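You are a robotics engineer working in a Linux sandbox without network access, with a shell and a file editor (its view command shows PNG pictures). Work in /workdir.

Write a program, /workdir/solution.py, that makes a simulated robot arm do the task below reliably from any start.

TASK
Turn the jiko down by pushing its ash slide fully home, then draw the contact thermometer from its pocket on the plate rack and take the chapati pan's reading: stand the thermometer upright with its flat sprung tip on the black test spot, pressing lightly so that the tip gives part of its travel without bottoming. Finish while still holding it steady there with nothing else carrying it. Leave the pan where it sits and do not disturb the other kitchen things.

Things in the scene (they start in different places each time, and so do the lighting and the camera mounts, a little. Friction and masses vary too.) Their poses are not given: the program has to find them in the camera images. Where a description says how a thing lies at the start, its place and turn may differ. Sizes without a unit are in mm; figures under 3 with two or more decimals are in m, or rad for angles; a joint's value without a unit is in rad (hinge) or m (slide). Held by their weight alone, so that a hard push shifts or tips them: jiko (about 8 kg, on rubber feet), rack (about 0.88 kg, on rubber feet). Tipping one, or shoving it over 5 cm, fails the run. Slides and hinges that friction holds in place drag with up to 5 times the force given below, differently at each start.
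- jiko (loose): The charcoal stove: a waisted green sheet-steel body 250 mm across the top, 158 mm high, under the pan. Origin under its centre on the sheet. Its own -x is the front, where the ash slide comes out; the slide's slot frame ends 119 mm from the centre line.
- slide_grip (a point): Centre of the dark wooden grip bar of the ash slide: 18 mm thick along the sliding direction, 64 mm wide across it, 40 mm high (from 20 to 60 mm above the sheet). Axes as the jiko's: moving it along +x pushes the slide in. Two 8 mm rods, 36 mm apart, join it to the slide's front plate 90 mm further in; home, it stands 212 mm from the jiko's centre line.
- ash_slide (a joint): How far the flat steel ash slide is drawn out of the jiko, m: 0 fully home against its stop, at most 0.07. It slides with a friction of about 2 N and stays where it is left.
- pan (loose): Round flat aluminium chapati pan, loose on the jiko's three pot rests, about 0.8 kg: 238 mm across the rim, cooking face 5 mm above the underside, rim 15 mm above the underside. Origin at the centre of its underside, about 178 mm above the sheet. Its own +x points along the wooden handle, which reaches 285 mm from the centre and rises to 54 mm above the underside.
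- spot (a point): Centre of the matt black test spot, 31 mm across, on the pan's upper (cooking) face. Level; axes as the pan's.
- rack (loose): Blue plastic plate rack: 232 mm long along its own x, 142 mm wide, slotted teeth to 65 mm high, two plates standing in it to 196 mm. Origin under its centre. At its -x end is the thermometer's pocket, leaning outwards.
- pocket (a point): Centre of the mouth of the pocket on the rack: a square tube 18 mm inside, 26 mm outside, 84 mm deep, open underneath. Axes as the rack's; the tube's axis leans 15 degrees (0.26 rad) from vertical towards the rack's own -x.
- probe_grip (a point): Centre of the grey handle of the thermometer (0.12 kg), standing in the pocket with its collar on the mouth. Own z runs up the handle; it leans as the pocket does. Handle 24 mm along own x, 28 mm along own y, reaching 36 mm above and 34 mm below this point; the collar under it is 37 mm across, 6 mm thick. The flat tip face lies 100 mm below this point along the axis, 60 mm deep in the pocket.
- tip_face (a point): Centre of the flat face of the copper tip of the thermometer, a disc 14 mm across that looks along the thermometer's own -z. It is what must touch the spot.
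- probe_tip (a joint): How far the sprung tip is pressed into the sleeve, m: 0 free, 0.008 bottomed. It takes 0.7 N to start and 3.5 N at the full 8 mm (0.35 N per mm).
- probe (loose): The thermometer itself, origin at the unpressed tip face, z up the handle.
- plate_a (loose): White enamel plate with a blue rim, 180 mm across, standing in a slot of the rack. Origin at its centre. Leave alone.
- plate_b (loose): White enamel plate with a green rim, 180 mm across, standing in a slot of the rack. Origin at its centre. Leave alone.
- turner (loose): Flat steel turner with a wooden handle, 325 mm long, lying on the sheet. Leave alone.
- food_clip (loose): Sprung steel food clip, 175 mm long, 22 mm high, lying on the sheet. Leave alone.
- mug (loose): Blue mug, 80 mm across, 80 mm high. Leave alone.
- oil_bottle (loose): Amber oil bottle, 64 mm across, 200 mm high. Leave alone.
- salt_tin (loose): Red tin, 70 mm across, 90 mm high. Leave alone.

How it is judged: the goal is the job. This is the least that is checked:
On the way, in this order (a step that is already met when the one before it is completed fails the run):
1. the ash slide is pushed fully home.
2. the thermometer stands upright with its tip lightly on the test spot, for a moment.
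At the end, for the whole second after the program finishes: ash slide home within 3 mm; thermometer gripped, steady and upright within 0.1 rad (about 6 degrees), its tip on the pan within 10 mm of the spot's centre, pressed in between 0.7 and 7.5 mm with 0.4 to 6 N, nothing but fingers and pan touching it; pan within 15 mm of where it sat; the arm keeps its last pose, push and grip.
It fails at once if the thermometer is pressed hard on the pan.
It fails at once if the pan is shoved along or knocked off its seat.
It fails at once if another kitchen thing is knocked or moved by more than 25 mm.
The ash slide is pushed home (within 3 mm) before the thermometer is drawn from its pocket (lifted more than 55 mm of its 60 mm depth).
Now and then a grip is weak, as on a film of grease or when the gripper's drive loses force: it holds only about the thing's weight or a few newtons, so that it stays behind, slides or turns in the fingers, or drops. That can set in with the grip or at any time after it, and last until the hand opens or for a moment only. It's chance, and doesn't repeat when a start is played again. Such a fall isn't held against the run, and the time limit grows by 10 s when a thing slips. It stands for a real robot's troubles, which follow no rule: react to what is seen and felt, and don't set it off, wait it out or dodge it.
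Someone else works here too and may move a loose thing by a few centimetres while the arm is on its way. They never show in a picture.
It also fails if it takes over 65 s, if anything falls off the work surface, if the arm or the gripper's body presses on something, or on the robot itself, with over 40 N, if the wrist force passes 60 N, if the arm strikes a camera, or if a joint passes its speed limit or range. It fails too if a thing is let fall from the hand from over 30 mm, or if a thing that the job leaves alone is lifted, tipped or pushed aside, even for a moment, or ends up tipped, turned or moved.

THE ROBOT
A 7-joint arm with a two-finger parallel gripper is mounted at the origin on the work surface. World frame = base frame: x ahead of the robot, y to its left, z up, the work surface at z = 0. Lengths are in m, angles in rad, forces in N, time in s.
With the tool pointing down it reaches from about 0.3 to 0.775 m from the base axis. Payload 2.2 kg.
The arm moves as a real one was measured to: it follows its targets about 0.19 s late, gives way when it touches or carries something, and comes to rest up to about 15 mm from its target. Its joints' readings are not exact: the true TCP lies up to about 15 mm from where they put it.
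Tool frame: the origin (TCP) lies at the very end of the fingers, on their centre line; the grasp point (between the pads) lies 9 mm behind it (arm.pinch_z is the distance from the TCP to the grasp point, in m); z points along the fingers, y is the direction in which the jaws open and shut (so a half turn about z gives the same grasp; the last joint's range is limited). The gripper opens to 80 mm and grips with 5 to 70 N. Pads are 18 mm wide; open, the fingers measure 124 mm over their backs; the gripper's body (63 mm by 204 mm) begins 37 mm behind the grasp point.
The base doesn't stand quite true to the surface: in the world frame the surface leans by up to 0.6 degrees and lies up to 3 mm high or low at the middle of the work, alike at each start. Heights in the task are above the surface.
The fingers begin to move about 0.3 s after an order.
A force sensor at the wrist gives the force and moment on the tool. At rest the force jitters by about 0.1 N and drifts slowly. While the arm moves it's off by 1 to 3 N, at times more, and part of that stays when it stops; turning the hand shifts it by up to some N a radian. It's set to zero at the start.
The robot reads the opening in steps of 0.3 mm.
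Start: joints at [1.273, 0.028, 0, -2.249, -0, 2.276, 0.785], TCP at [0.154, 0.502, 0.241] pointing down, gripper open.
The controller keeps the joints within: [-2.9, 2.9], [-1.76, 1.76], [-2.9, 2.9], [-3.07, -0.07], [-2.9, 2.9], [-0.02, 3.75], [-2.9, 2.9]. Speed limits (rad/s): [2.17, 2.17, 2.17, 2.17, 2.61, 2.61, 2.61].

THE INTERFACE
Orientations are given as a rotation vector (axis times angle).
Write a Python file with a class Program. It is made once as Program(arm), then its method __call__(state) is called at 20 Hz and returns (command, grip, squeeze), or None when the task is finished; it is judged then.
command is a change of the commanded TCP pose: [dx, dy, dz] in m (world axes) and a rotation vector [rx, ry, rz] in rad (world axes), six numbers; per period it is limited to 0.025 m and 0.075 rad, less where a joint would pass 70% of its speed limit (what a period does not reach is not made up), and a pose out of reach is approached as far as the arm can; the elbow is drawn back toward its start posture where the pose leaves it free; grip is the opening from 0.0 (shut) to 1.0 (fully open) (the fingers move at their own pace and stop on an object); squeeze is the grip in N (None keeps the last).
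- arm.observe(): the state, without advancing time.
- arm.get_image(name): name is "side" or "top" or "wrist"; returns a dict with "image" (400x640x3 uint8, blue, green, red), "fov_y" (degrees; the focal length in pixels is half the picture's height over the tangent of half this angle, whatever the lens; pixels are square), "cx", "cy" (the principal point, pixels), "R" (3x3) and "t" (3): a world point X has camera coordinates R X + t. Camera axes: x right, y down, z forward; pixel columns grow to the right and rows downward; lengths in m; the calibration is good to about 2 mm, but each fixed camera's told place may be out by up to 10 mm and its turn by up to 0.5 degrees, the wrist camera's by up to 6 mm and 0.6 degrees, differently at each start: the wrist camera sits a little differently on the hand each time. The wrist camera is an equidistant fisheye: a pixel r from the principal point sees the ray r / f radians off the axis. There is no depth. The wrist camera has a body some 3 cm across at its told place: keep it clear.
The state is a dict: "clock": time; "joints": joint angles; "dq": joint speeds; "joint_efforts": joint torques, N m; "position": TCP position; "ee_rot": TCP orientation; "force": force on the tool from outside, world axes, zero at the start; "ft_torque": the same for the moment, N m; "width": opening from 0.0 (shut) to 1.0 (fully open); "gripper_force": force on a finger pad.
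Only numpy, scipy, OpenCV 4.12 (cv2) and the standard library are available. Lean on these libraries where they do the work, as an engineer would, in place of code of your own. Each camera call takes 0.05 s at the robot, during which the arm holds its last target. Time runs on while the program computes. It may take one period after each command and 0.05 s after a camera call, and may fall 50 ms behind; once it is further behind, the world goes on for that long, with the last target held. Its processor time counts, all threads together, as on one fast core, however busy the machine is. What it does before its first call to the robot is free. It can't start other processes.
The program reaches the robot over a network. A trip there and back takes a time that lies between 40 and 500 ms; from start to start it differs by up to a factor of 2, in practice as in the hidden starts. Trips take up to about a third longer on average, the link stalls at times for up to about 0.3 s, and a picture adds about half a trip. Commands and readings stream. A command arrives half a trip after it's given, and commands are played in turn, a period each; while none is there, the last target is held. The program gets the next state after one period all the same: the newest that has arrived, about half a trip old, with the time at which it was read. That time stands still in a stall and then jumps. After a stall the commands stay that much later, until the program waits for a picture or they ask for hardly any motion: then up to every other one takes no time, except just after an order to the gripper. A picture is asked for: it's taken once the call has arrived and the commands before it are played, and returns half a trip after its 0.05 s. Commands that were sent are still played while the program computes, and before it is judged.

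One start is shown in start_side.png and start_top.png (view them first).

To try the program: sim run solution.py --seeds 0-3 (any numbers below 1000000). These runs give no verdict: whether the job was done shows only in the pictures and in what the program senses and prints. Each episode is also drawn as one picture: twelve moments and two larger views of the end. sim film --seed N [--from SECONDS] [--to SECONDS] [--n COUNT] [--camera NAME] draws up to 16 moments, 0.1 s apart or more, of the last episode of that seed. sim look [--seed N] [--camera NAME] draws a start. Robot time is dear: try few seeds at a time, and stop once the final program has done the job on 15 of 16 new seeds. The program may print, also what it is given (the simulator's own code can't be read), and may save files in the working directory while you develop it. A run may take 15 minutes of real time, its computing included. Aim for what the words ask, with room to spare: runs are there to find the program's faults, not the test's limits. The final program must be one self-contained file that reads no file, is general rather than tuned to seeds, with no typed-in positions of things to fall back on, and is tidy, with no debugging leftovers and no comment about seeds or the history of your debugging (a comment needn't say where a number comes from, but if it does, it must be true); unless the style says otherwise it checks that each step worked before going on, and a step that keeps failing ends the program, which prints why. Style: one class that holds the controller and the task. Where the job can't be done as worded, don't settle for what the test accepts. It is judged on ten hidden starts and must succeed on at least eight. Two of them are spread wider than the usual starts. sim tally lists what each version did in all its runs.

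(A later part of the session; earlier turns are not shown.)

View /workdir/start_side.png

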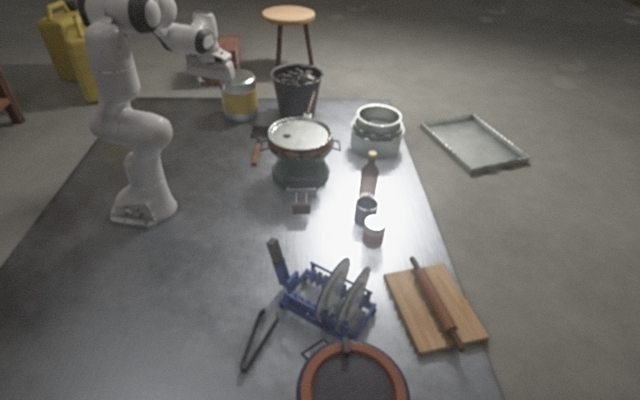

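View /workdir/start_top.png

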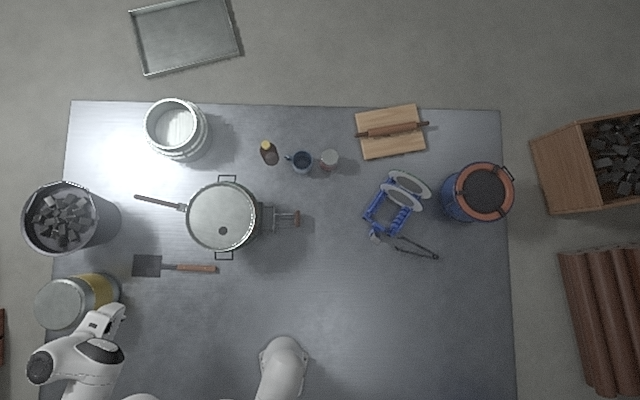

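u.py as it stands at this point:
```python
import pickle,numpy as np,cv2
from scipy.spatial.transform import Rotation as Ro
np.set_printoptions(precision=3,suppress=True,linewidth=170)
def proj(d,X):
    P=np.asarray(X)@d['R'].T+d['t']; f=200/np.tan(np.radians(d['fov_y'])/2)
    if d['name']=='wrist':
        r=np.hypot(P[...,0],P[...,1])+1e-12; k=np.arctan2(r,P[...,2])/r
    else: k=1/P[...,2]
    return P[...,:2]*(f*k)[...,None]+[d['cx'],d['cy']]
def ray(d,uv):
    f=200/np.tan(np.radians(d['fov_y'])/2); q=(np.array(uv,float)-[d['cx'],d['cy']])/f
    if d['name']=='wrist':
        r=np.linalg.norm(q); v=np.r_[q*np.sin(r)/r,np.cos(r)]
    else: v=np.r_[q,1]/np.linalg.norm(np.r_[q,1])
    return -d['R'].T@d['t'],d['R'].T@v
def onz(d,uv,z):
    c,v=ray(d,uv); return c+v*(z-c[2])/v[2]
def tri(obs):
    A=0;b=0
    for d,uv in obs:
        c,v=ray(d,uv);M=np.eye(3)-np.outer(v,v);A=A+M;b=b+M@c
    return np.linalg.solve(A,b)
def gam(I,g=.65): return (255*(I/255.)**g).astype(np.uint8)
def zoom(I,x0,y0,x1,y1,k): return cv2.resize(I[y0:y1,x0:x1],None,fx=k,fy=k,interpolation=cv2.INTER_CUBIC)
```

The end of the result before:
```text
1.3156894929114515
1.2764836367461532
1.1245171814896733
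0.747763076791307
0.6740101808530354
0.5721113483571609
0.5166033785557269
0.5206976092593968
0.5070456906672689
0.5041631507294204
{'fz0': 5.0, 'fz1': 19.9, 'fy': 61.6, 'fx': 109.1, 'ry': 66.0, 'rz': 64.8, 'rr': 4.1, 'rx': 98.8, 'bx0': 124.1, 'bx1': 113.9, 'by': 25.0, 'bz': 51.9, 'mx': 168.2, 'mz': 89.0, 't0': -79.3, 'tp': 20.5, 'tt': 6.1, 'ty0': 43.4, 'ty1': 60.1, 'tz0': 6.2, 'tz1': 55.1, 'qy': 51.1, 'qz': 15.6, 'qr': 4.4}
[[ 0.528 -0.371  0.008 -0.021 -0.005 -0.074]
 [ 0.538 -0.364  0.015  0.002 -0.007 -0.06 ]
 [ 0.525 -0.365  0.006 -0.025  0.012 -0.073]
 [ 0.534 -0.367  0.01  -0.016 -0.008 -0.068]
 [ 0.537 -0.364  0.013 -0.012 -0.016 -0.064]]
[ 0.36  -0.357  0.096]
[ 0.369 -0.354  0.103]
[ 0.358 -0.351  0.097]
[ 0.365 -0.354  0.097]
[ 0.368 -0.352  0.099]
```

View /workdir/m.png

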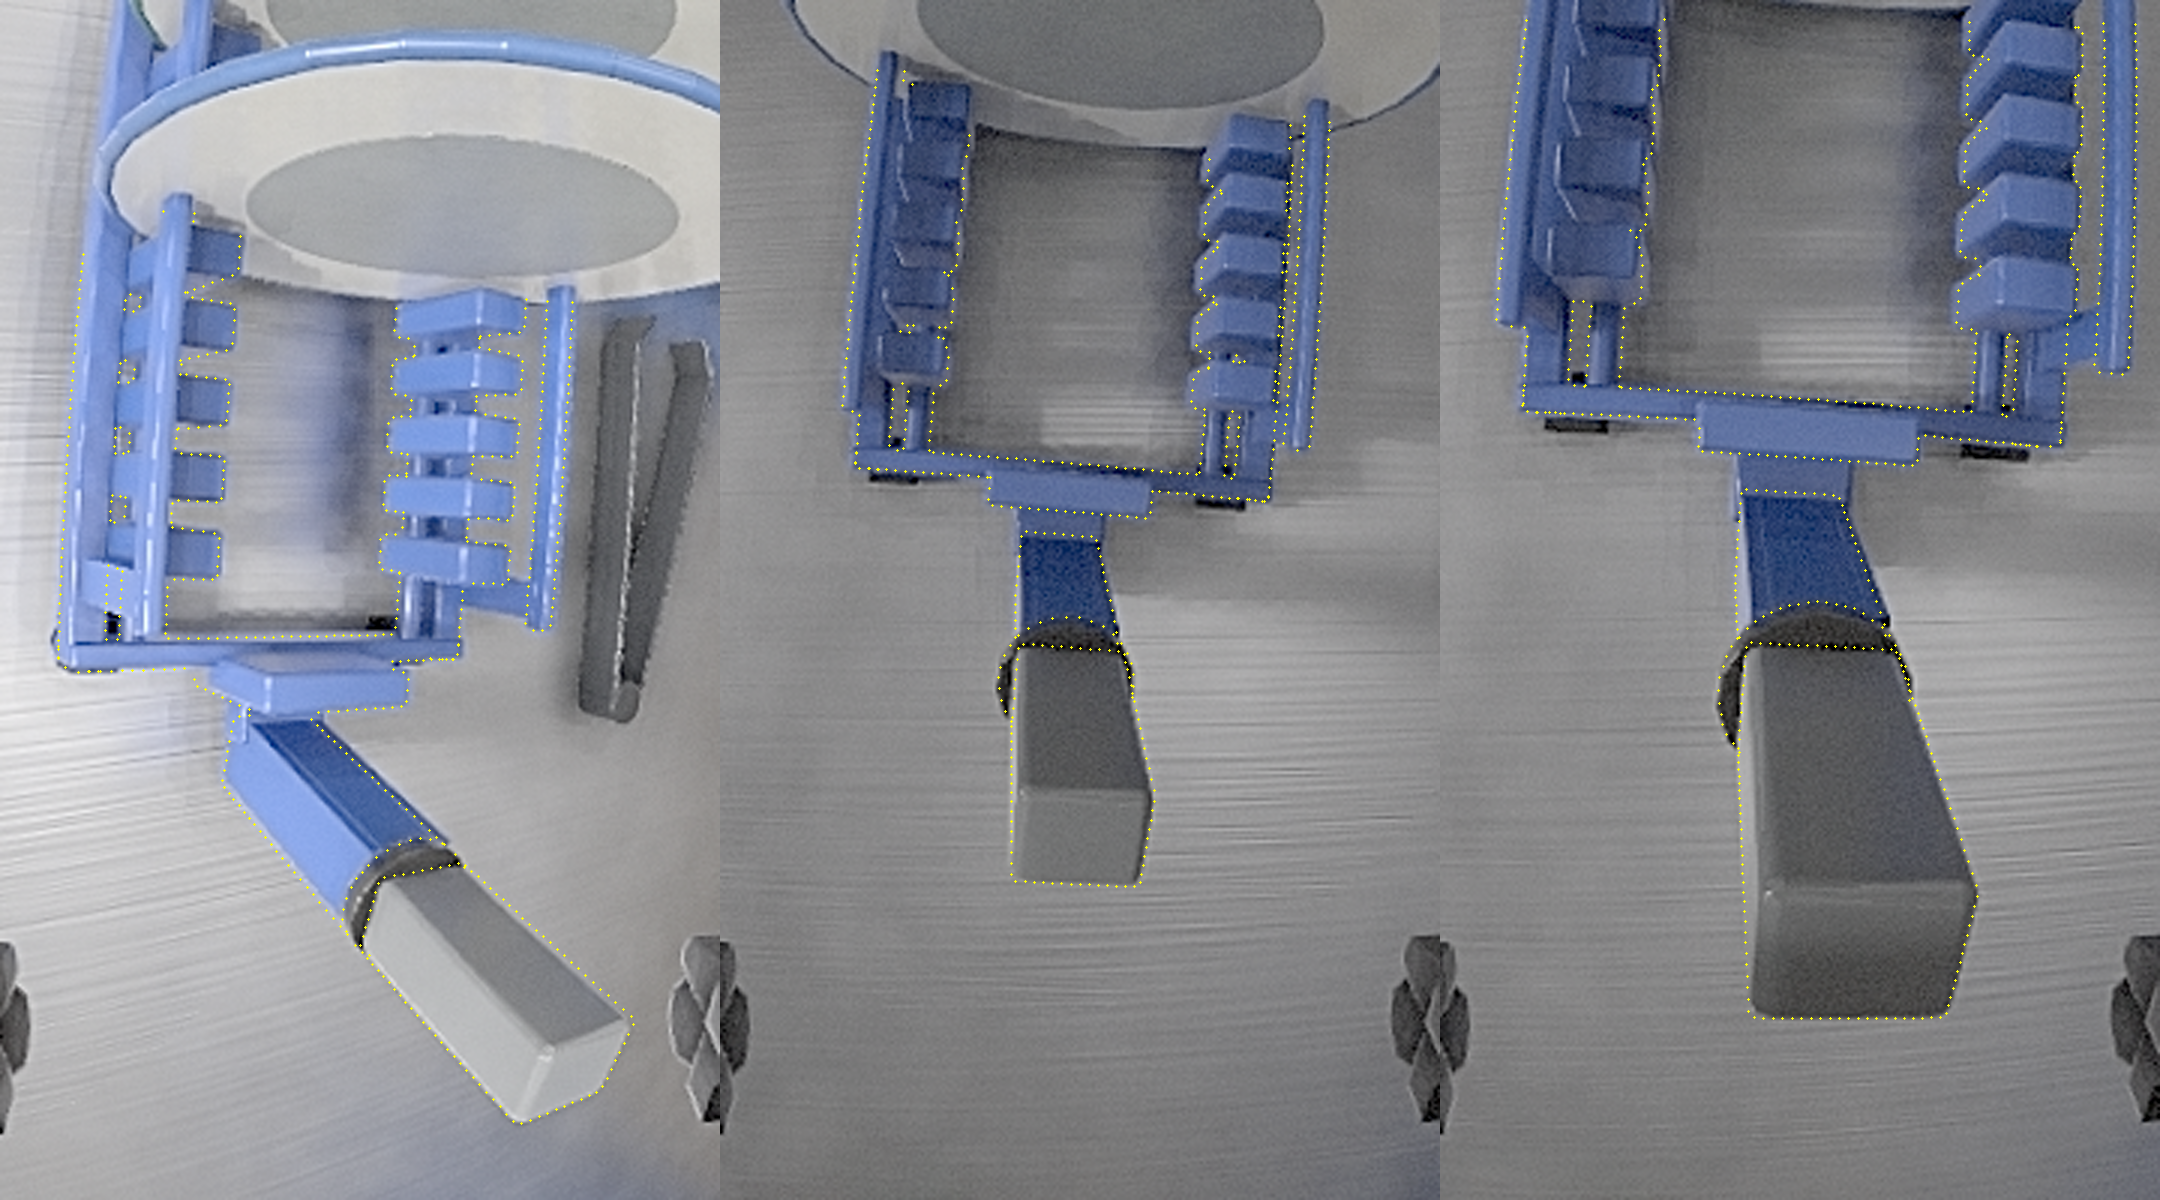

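```bash
cd /workdir; for s in $(seq 30 69); do f=$(sim look --seed $s --camera top | cut -d' ' -f2); mv $f L/top_$s.png; done
cat > t3.py <<'E'
from u import *
import time
D=pickle.load(open('d/start_0.pkl','rb'))['top'];D['name']='top'
S=.003
gx,gy=np.meshgrid(np.arange(.15,.95,S),np.arange(-.7,.7,S),indexing='ij')
def samp(d,F,X):
    uv=proj(d,X).astype('f4').reshape(-1,X.shape[-2],2);return cv2.remap(F,uv[...,0],uv[...,1],cv2.INTER_LINEAR,borderMode=cv2.BORDER_REPLICATE).reshape(X.shape[:-1]+F.shape[2:])
def plan(d,F,z): return samp(d,F,np.stack([gx,gy,gx*0+z],-1))
def ring(a,b):
    n=int(b/S)+1;x,y=np.mgrid[-n:n+1,-n:n+1]*S;r=np.hypot(x,y);return ((r>=a)&(r<=b)).astype('u1'),np.arctan2(y,x)
def pan(d):
    G=plan(d,np.log(d['image'].astype('f4').mean(2)+8),.186)
    spot=cv2.erode(G,ring(.023,.030)[0])-cv2.dilate(G,ring(0,.009)[0])
    a,b=cv2.Sobel(G,-1,0,1),cv2.Sobel(G,-1,1,0);m=a*a+b*b+.1
    k,t=ring(.106,.122);k=k/k.sum()
    rim=cv2.filter2D((a*a-b*b)/m,-1,k*np.cos(2*t))+cv2.filter2D(2*a*b/m,-1,k*np.sin(2*t))
    near=ring(0,.085)[0]
    sc=rim*np.clip(cv2.dilate(spot,np.ones((51,51))),0,.5);i=np.unravel_index(sc.argmax(),sc.shape);c=np.array([gx[i],gy[i]])
    spot[np.hypot(gx-c[0],gy-c[1])>.09]=-9;j=np.unravel_index(spot.argmax(),spot.shape)
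    return c,np.array([gx[j],gy[j]]),rim[i],spot[j]
def grip(d,c):
    I=cv2.GaussianBlur(d['image'].astype('f4'),(0,0),.7);b,g,r=cv2.split(I);F=np.clip((r-(g+b)/2)/(r+b+10),-.02,.2)
    A,Rr=np.meshgrid(np.radians(np.arange(0,360,1.)),np.arange(.2,.305,.003),indexing='ij')
    def at(u,v,z=.05):
        return samp(d,F,np.stack([c[0]+(Rr+u)*np.cos(A)-v*np.sin(A),c[1]+(Rr+u)*np.sin(A)+v*np.cos(A),A*0+z],-1))
    ins=np.array([at(0,v) for v in(-.022,-.011,0,.011,.022)])
    out=np.array([at(u,v) for u,v in[(0,-.048),(0,.048),(.026,-.02),(.026,.02),(-.026,0)]])
    sc=(ins.mean(0)+ins.min(0))/2-out.max(0)
    i=np.unravel_index(sc.argmax(),sc.shape);s2=sc.copy();s2[abs((A-A[i]+np.pi)%(2*np.pi)-np.pi)<.3]=-9
    return A[i],Rr[i],sc[i],s2.max()
def rack(d):
    I=cv2.GaussianBlur(d['image'].astype('f4'),(0,0),.7);b,g,r=cv2.split(I);F=np.clip((b-g)/(b+g+10)*8-.3,0,1)
    B=plan(d,F,.035)[::2,::2];x,y=np.mgrid[-34:35,-34:35]*2*S;best=(-9,)
    for a in np.radians(np.arange(-180,180,5)):
        u,v=x*np.cos(a)+y*np.sin(a),abs(-x*np.sin(a)+y*np.cos(a))
        P=((v>.042)&(v<.072)&(u>-.116)&(u<.03))|((u>-.12)&(u<-.106)&(v<.07))|((u>-.16)&(u<-.11)&(v<.016))
        N=(u>-.19)&(u<.03)&(v<.11)&(cv2.dilate(P.astype('u1'),np.ones((3,3)))==0)
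        sc=cv2.filter2D(B,-1,(P/P.sum()-1.5*N/N.sum()).astype('f4'),borderType=cv2.BORDER_CONSTANT);i=np.unravel_index(sc.argmax(),sc.shape)
        if sc[i]>best[0]:best=(sc[i],gx[::2,::2][i],gy[::2,::2][i],a)
    return best
def bottle(d):
    I=cv2.GaussianBlur(d['image'].astype('f4'),(0,0),1.5);b,g,r=cv2.split(I)
    Y=plan(d,(np.minimum(g,r)-b-2*abs(r-g))/(r+g+b+30),.2);Y[gx<.45]=0;i=np.unravel_index(Y.argmax(),Y.shape);return np.array([gx[i],gy[i]]),Y[i]
out=[]
for s in range(70):
    d=dict(D,image=cv2.imread(f'L/top_{s}.png'));t=time.process_time()
    c,sp,q1,q2=pan(d);a,r,q3,q4=grip(d,c);q5,x,y,yaw=rack(d);bt,q6=bottle(d)
    e=np.array([np.cos(a),np.sin(a)]);n=np.array([-e[1],e[0]]);g=c+e*r;loc=lambda p:np.round(np.array([(p-g)@e,(p-g)@n])*1e3)
    Rz=np.array([[np.cos(yaw),-np.sin(yaw)],[np.sin(yaw),np.cos(yaw)]]);cor=np.array([[-.116,.071],[.116,.071],[-.19,0],[.02,.09]])@Rz.T+[x,y]
    print(s,c,'%.2f %.2f| a%4.0f r%.3f %.2f %.2f| rack %.2f %.2f %4.0f %.2f|%.2f'%(q1,q2,np.degrees(a)-270,r,q3,q4,x,y,np.degrees(yaw),q5,q6),'bot',loc(bt),'rk',*[loc(p) for p in cor[:3]],'%.2f'%(time.process_time()-t))
    I=d['image'].copy()
    for p in [np.r_[c,.186],np.r_[sp,.186],np.r_[g,.05],np.r_[cor[0],.02],np.r_[cor[2],.16],np.r_[bt,.2]]: cv2.circle(I,tuple(np.int32(proj(d,p).round())),2,(0,0,255),-1)
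    out.append(I[100:290,160:460])
cv2.imwrite('m.png',np.vstack([np.hstack(out[k:k+7]) for k in range(0,70,7)]))
E
python3 t3.py
```

View /workdir/m.png

```text
0 [0.63  0.182] 0.73 0.79| a   7 r0.254 0.12 0.08| rack 0.55 -0.36   -5 0.81|0.07 bot [109. 122.] rk [ 178. -248.] [226. -21.] [ 232. -335.] 0.29
1 [0.489 0.146] 0.64 0.73| a  18 r0.242 0.07 0.03| rack 0.59 -0.31  -25 0.80|0.08 bot [ 70. 214.] rk [ 91. -83.] [249.  87.] [  93. -186.] 0.17
2 [0.588 0.137] 0.72 0.74| a  -1 r0.233 0.09 0.04| rack 0.53 -0.39  -25 0.81|0.04 bot [ 94. 186.] rk [ 181. -122.] [275.  90.] [ 216. -218.] 0.16
3 [0.651 0.155] 0.72 0.74| a  -8 r0.242 0.09 0.03| rack 0.53 -0.42  -40 0.81|0.03 bot [-172.  192.] rk [220. -97.] [343. 100.] [ 241. -197.] 0.16
4 [0.681 0.116] 0.69 0.79| a -15 r0.263 0.08 0.01| rack 0.55 -0.29  -30 0.78|0.04 bot [-170.  174.] rk [  66. -113.] [126. 111.] [ 115. -203.] 0.16
5 [0.678 0.161] 0.75 0.82| a -19 r0.230 0.10 0.02| rack 0.61 -0.33  -45 0.82|0.04 bot [-47. 206.] rk [147.  20.] [249. 228.] [178. -78.] 0.16
6 [0.525 0.194] 0.70 0.67| a  -8 r0.269 0.06 0.03| rack 0.54 -0.32  -55 0.71|0.05 bot [ 21. 286.] rk [107.  59.] [276. 218.] [101. -43.] 0.16
7 [0.645 0.086] 0.74 0.78| a -26 r0.254 0.12 0.04| rack 0.59 -0.32  -25 0.84|0.06 bot [-266.  188.] rk [63.  8.] [ 59. 240.] [136. -65.] 0.16
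8 [0.546 0.233] 0.72 0.82| a   3 r0.257 0.16 0.06| rack 0.53 -0.35  -45 0.77|0.08 bot [  9. 205.] rk [193. -73.] [365.  82.] [ 185. -176.] 0.16
9 [0.477 0.113] 0.69 0.68| a  17 r0.257 0.11 0.02| rack 0.56 -0.32  -55 0.75|0.02 bot [129. 215.] rk [ 52. -12.] [273.  59.] [   4. -103.] 0.16
10 [0.63  0.221] 0.72 0.60| a   2 r0.239 0.06 0.05| rack 0.60 -0.39  -40 0.77|0.09 bot [ 62. 203.] rk [238. -90.] [393.  82.] [ 241. -192.] 0.16
11 [0.444 0.272] 0.69 0.78| a -61 r0.233 0.09 0.08| rack 0.64 -0.39  -20 0.82|0.09 bot [-448.  366.] rk [-56. 541.] [-208.  717.] [ 47. 532.] 0.16
12 [0.495 0.356] 0.66 0.77| a -65 r0.200 0.10 0.08| rack 0.65 -0.40  -40 0.80|0.08 bot [-263.  476.] rk [-34. 615.] [-133.  825.] [ 61. 578.] 0.16
13 [0.588 0.215] 0.74 0.59| a  14 r0.236 0.07 0.05| rack 0.59 -0.39  -30 0.77|0.06 bot [172. 136.] rk [ 217. -180.] [379. -13.] [ 217. -283.] 0.16
14 [0.51 0.14] 0.74 0.70| a-124 r0.200 0.09 0.08| rack 0.65 -0.36  -25 0.84|0.03 bot [-454. -106.] rk [-472.  280.] [-701.  244.] [-410.  362.] 0.16
15 [0.615 0.248] 0.69 0.50| a -97 r0.275 0.08 0.05| rack 0.61 -0.41  -25 0.78|0.06 bot [-451.  229.] rk [-263.  546.] [-484.  618.] [-171.  591.] 0.16
16 [0.522 0.128] 0.72 0.78| a   2 r0.242 0.10 0.03| rack 0.64 -0.41  -35 0.81|0.08 bot [103. 246.] rk [175.  51.] [315. 236.] [188. -51.] 0.17
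17 [0.516 0.257] 0.76 0.61| a  15 r0.245 0.07 0.01| rack 0.59 -0.36  -20 0.78|0.05 bot [152. 148.] rk [ 249. -145.] [382.  45.] [ 264. -247.] 0.17
18 [0.612 0.182] 0.69 0.74| a  -6 r0.260 0.09 0.08| rack 0.56 -0.28   10 0.89|0.07 bot [-137.  212.] rk [ 168. -131.] [104.  92.] [ 257. -182.] 0.17
19 [0.591 0.356] 0.70 0.58| a -75 r0.302 0.07 0.06| rack 0.57 -0.44  -35 0.81|0.02 bot [-355.  579.] rk [-55. 631.] [-204.  809.] [ 47. 620.] 0.17
20 [0.471 0.311] 0.76 0.93| a -97 r0.200 0.09 0.09| rack 0.58 -0.39  -35 0.80|0.04 bot [-529.  461.] rk [-327.  569.] [-532.  678.] [-228.  597.] 0.17
21 [0.654 0.2  ] 0.73 0.46| a  -4 r0.251 0.07 0.01| rack 0.49 -0.36  -10 0.80|0.02 bot [113. 134.] rk [ 240. -230.] [264.   1.] [ 303. -311.] 0.17
22 [0.603 0.11 ] 0.70 0.75| a  16 r0.263 0.10 0.03| rack 0.58 -0.42  -45 0.82|0.04 bot [-61. 151.] rk [ 109. -162.] [312. -49.] [  78. -259.] 0.17
23 [0.615 0.116] 0.71 0.97| a -28 r0.251 0.08 0.04| rack 0.65 -0.39  -40 0.80|0.05 bot [-270.  234.] rk [ 82. 172.] [130. 399.] [136.  85.] 0.17
24 [0.687 0.176] 0.76 0.68| a -19 r0.245 0.07 0.03| rack 0.60 -0.33  -20 0.76|0.05 bot [-22. 210.] rk [193. -31.] [197. 201.] [ 262. -106.] 0.18
25 [0.459 0.275] 0.65 0.56| a   4 r0.233 0.07 0.00| rack 0.56 -0.34  -45 0.72|0.02 bot [236. 295.] rk [253.  33.] [428. 186.] [244. -69.] 0.17
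26 [0.471 0.107] 0.71 0.66| a  23 r0.254 0.07 0.02| rack 0.56 -0.36    0 0.81|0.10 bot [ 43. 223.] rk [ 103. -183.] [194.  31.] [ 139. -279.] 0.17
27 [0.603 0.218] 0.69 0.81| a -13 r0.263 0.10 0.08| rack 0.58 -0.37    5 0.82|0.07 bot [ 78. 285.] rk [284. -26.] [213. 194.] [375. -75.] 0.17
28 [0.69 0.11] 0.70 0.92| a  -3 r0.254 0.09 0.02| rack 0.59 -0.33    0 0.80|0.02 bot [-209. -115.] rk [ 130. -198.] [118.  34.] [ 205. -268.] 0.16
29 [0.624 0.173] 0.71 0.89| a -19 r0.227 0.08 0.05| rack 0.68 -0.25   25 0.83|0.08 bot [ 13. 400.] rk [183.  62.] [ 22. 229.] [285.  58.] 0.17
30 [0.525 0.224] 0.72 0.60| a-113 r0.260 0.09 0.09| rack 0.54 -0.37  -30 0.81|0.06 bot [-589.  121.] rk [-399.  456.] [-630.  485.] [-317.  518.] 0.17
31 [0.639 0.155] 0.72 0.75| a  -1 r0.242 0.16 0.02| rack 0.59 -0.29  -20 0.82|0.03 bot [ 64. 146.] rk [ 101. -130.] [176.  90.] [ 144. -223.] 0.16
32 [0.633 0.176] 0.76 0.93| a -16 r0.266 0.08 0.04| rack 0.63 -0.31  -25 0.83|0.06 bot [-192.  221.] rk [114.  28.] [150. 257.] [172. -57.] 0.17
33 [0.582 0.221] 0.77 0.88| a -96 r0.281 0.09 0.08| rack 0.62 -0.32  -25 0.85|0.08 bot [-545.  156.] rk [-293.  431.] [-512.  506.] [-200.  474.] 0.16
34 [0.501 0.206] 0.69 0.66| a  -9 r0.248 0.06 0.01| rack 0.58 -0.35  -35 0.73|0.04 bot [ -5. 345.] rk [171.  87.] [273. 296.] [202. -10.] 0.16
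35 [0.549 0.14 ] 0.72 0.58| a-131 r0.287 0.07 0.05| rack 0.58 -0.47  -35 0.81|0.05 bot [-495.  -22.] rk [-591.  382.] [-821.  357.] [-524.  460.] 0.16
36 [0.522 0.317] 0.74 0.68| a  -8 r0.260 0.09 0.08| rack 0.61 -0.32   -5 0.80|0.07 bot [ 65. 294.] rk [296.  53.] [284. 284.] [371. -18.] 0.17
37 [0.6   0.149] 0.70 0.79| a -21 r0.245 0.13 0.05| rack 0.60 -0.36  -15 0.81|0.09 bot [-129.  266.] rk [170.  59.] [146. 290.] [248.  -7.] 0.17
38 [0.54  0.059] 0.66 0.61| a  -8 r0.254 0.08 0.02| rack 0.58 -0.34  -15 0.80|0.07 bot [  1. 299.] rk [51. -9.] [ 79. 221.] [112. -91.] 0.17
39 [0.522 0.269] 0.71 0.84| a   1 r0.251 0.11 0.01| rack 0.65 -0.35  -35 0.81|0.02 bot [ 63. 280.] rk [246.  63.] [383. 251.] [260. -39.] 0.17
40 [0.612 0.155] 0.72 0.67| a -16 r0.263 0.09 0.05| rack 0.64 -0.42  -25 0.75|0.09 bot [-195.  188.] rk [193.  78.] [229. 307.] [251.  -7.] 0.17
41 [0.684 0.125] 0.76 0.74| a -15 r0.266 0.05 0.01| rack 0.65 -0.36  -30 0.80|0.05 bot [ 13. 165.] rk [115.   4.] [176. 228.] [165. -86.] 0.17
42 [0.636 0.293] 0.70 0.59| a-106 r0.299 0.07 0.06| rack 0.58 -0.42  -25 0.81|0.02 bot [-528.  221.] rk [-340.  610.] [-569.  646.] [-255.  669.] 0.18
43 [0.588 0.188] 0.76 0.96| a  24 r0.254 0.10 0.05| rack 0.55 -0.47  -30 0.80|0.07 bot [-68. 137.] rk [ 196. -318.] [ 384. -181.] [ 178. -418.] 0.18
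44 [0.513 0.338] 0.74 0.72| a  18 r0.257 0.10 0.08| rack 0.56 -0.47  -30 0.79|0.07 bot [179. 117.] rk [ 388. -231.] [560. -75.] [ 380. -333.] 0.18
45 [0.495 0.107] 0.68 0.81| a -14 r0.251 0.10 0.05| rack 0.55 -0.31  -40 0.80|0.03 bot [-62. 384.] rk [27. 77.] [128. 286.] [ 58. -20.] 0.18
46 [0.675 0.101] 0.73 0.75| a  -2 r0.242 0.09 0.03| rack 0.60 -0.26  -35 0.80|0.07 bot [-179.  173.] rk [  -5. -121.] [121.  73.] [  14. -222.] 0.17
47 [0.66  0.137] 0.72 0.75| a -23 r0.257 0.09 0.01| rack 0.61 -0.26  -20 0.80|0.03 bot [-77. 190.] rk [ 61. -16.] [ 49. 216.] [136. -86.] 0.17
48 [0.651 0.131] 0.70 0.79| a-106 r0.302 0.10 0.08| rack 0.51 -0.42  -25 0.81|0.07 bot [-520.  250.] rk [-214.  478.] [-443.  515.] [-130.  537.] 0.18
49 [0.579 0.089] 0.71 0.68| a -19 r0.248 0.08 0.01| rack 0.59 -0.39  -50 0.78|0.04 bot [-293.  223.] rk [ 78. 107.] [197. 305.] [100.   7.] 0.18
50 [0.615 0.191] 0.72 0.78| a  21 r0.248 0.12 0.09| rack 0.60 -0.36  -30 0.82|0.09 bot [120. 106.] rk [ 130. -231.] [310. -85.] [ 117. -332.] 0.17
51 [0.606 0.164] 0.71 0.64| a -14 r0.251 0.09 0.06| rack 0.61 -0.38  -25 0.80|0.02 bot [ 79. 277.] rk [187.  32.] [231. 260.] [243. -54.] 0.18
52 [0.561 0.26 ] 0.75 0.74| a   0 r0.236 0.09 0.09| rack 0.49 -0.32  -50 0.75|0.06 bot [217. 168.] rk [212. -89.] [389.  60.] [ 200. -191.] 0.17
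53 [0.63  0.257] 0.75 0.94| a-104 r0.284 0.09 0.08| rack 0.62 -0.26  -35 0.82|0.03 bot [-507.  164.] rk [-319.  391.] [-536.  474.] [-225.  431.] 0.17
54 [0.621 0.194] 0.71 0.52| a  21 r0.260 0.04 0.01| rack 0.59 -0.40  -20 0.74|0.05 bot [-28. 110.] rk [ 153. -285.] [ 305. -110.] [ 158. -387.] 0.18
55 [0.582 0.239] 0.71 0.79| a  18 r0.251 0.07 0.07| rack 0.56 -0.32  -40 0.76|0.08 bot [ 20. 155.] rk [ 139. -197.] [336. -75.] [ 114. -297.] 0.17
56 [0.684 0.14 ] 0.71 0.83| a -10 r0.236 0.09 0.01| rack 0.58 -0.30  -10 0.79|0.04 bot [ 47. 193.] rk [ 142. -140.] [142.  92.] [ 213. -214.] 0.17
57 [0.474 0.167] 0.70 0.82| a  17 r0.233 0.09 0.07| rack 0.65 -0.39  -40 0.81|0.08 bot [119. 187.] rk [218.  -1.] [413. 125.] [ 195. -101.] 0.18
58 [0.456 0.284] 0.67 0.54| a -75 r0.221 0.06 0.05| rack 0.55 -0.27    0 0.77|0.03 bot [-475.  329.] rk [-76. 465.] [-300.  525.] [ 14. 515.] 0.17
59 [0.576 0.194] 0.70 0.61| a -13 r0.266 0.07 0.03| rack 0.59 -0.37  -10 0.80|0.01 bot [-67. 314.] rk [215.  25.] [203. 257.] [289. -45.] 0.17
60 [0.564 0.08 ] 0.74 0.62| a   0 r0.257 0.07 0.01| rack 0.53 -0.42  -50 0.80|0.02 bot [ 22. 228.] rk [107. -50.] [284.  99.] [  95. -152.] 0.18
61 [0.549 0.146] 0.74 0.70| a  15 r0.236 0.08 0.03| rack 0.54 -0.36  -40 0.82|0.08 bot [157. 112.] rk [ 119. -149.] [309. -16.] [  99. -250.] 0.18
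62 [0.453 0.269] 0.69 0.81| a   9 r0.242 0.16 0.03| rack 0.61 -0.34  -25 0.80|0.02 bot [124. 261.] rk [261.   5.] [390. 198.] [278. -96.] 0.18
63 [0.549 0.245] 0.65 0.62| a -97 r0.233 0.07 0.07| rack 0.59 -0.37  -30 0.74|0.09 bot [-474.  167.] rk [-268.  495.] [-481.  586.] [-172.  531.] 0.18
64 [0.459 0.2  ] 0.72 0.73| a   7 r0.245 0.09 0.05| rack 0.56 -0.36  -40 0.83|0.04 bot [-87. 301.] rk [188.   3.] [357. 161.] [182. -99.] 0.18
65 [0.618 0.158] 0.64 0.77| a  -3 r0.275 0.14 0.06| rack 0.49 -0.39    0 0.83|0.06 bot [ 15. 204.] rk [ 218. -222.] [206.   9.] [ 293. -293.] 0.18
66 [0.51  0.056] 0.74 0.96| a -16 r0.269 0.09 0.03| rack 0.65 -0.42  -20 0.84|0.06 bot [-202.  344.] rk [ 70. 153.] [ 86. 384.] [135.  74.] 0.18
67 [0.63  0.179] 0.73 0.82| a   0 r0.242 0.10 0.03| rack 0.62 -0.35  -20 0.81|0.05 bot [-98. 141.] rk [177. -91.] [256. 127.] [ 218. -185.] 0.18
68 [0.534 0.317] 0.68 0.65| a   5 r0.242 0.06 0.04| rack 0.59 -0.36  -15 0.81|0.07 bot [290. 228.] rk [329. -84.] [409. 134.] [ 371. -178.] 0.18
69 [0.615 0.059] 0.73 0.62| a -12 r0.236 0.08 0.01| rack 0.56 -0.42  -50 0.77|0.03 bot [-27. 213.] rk [114.   2.] [257. 184.] [ 124. -100.] 0.18
```

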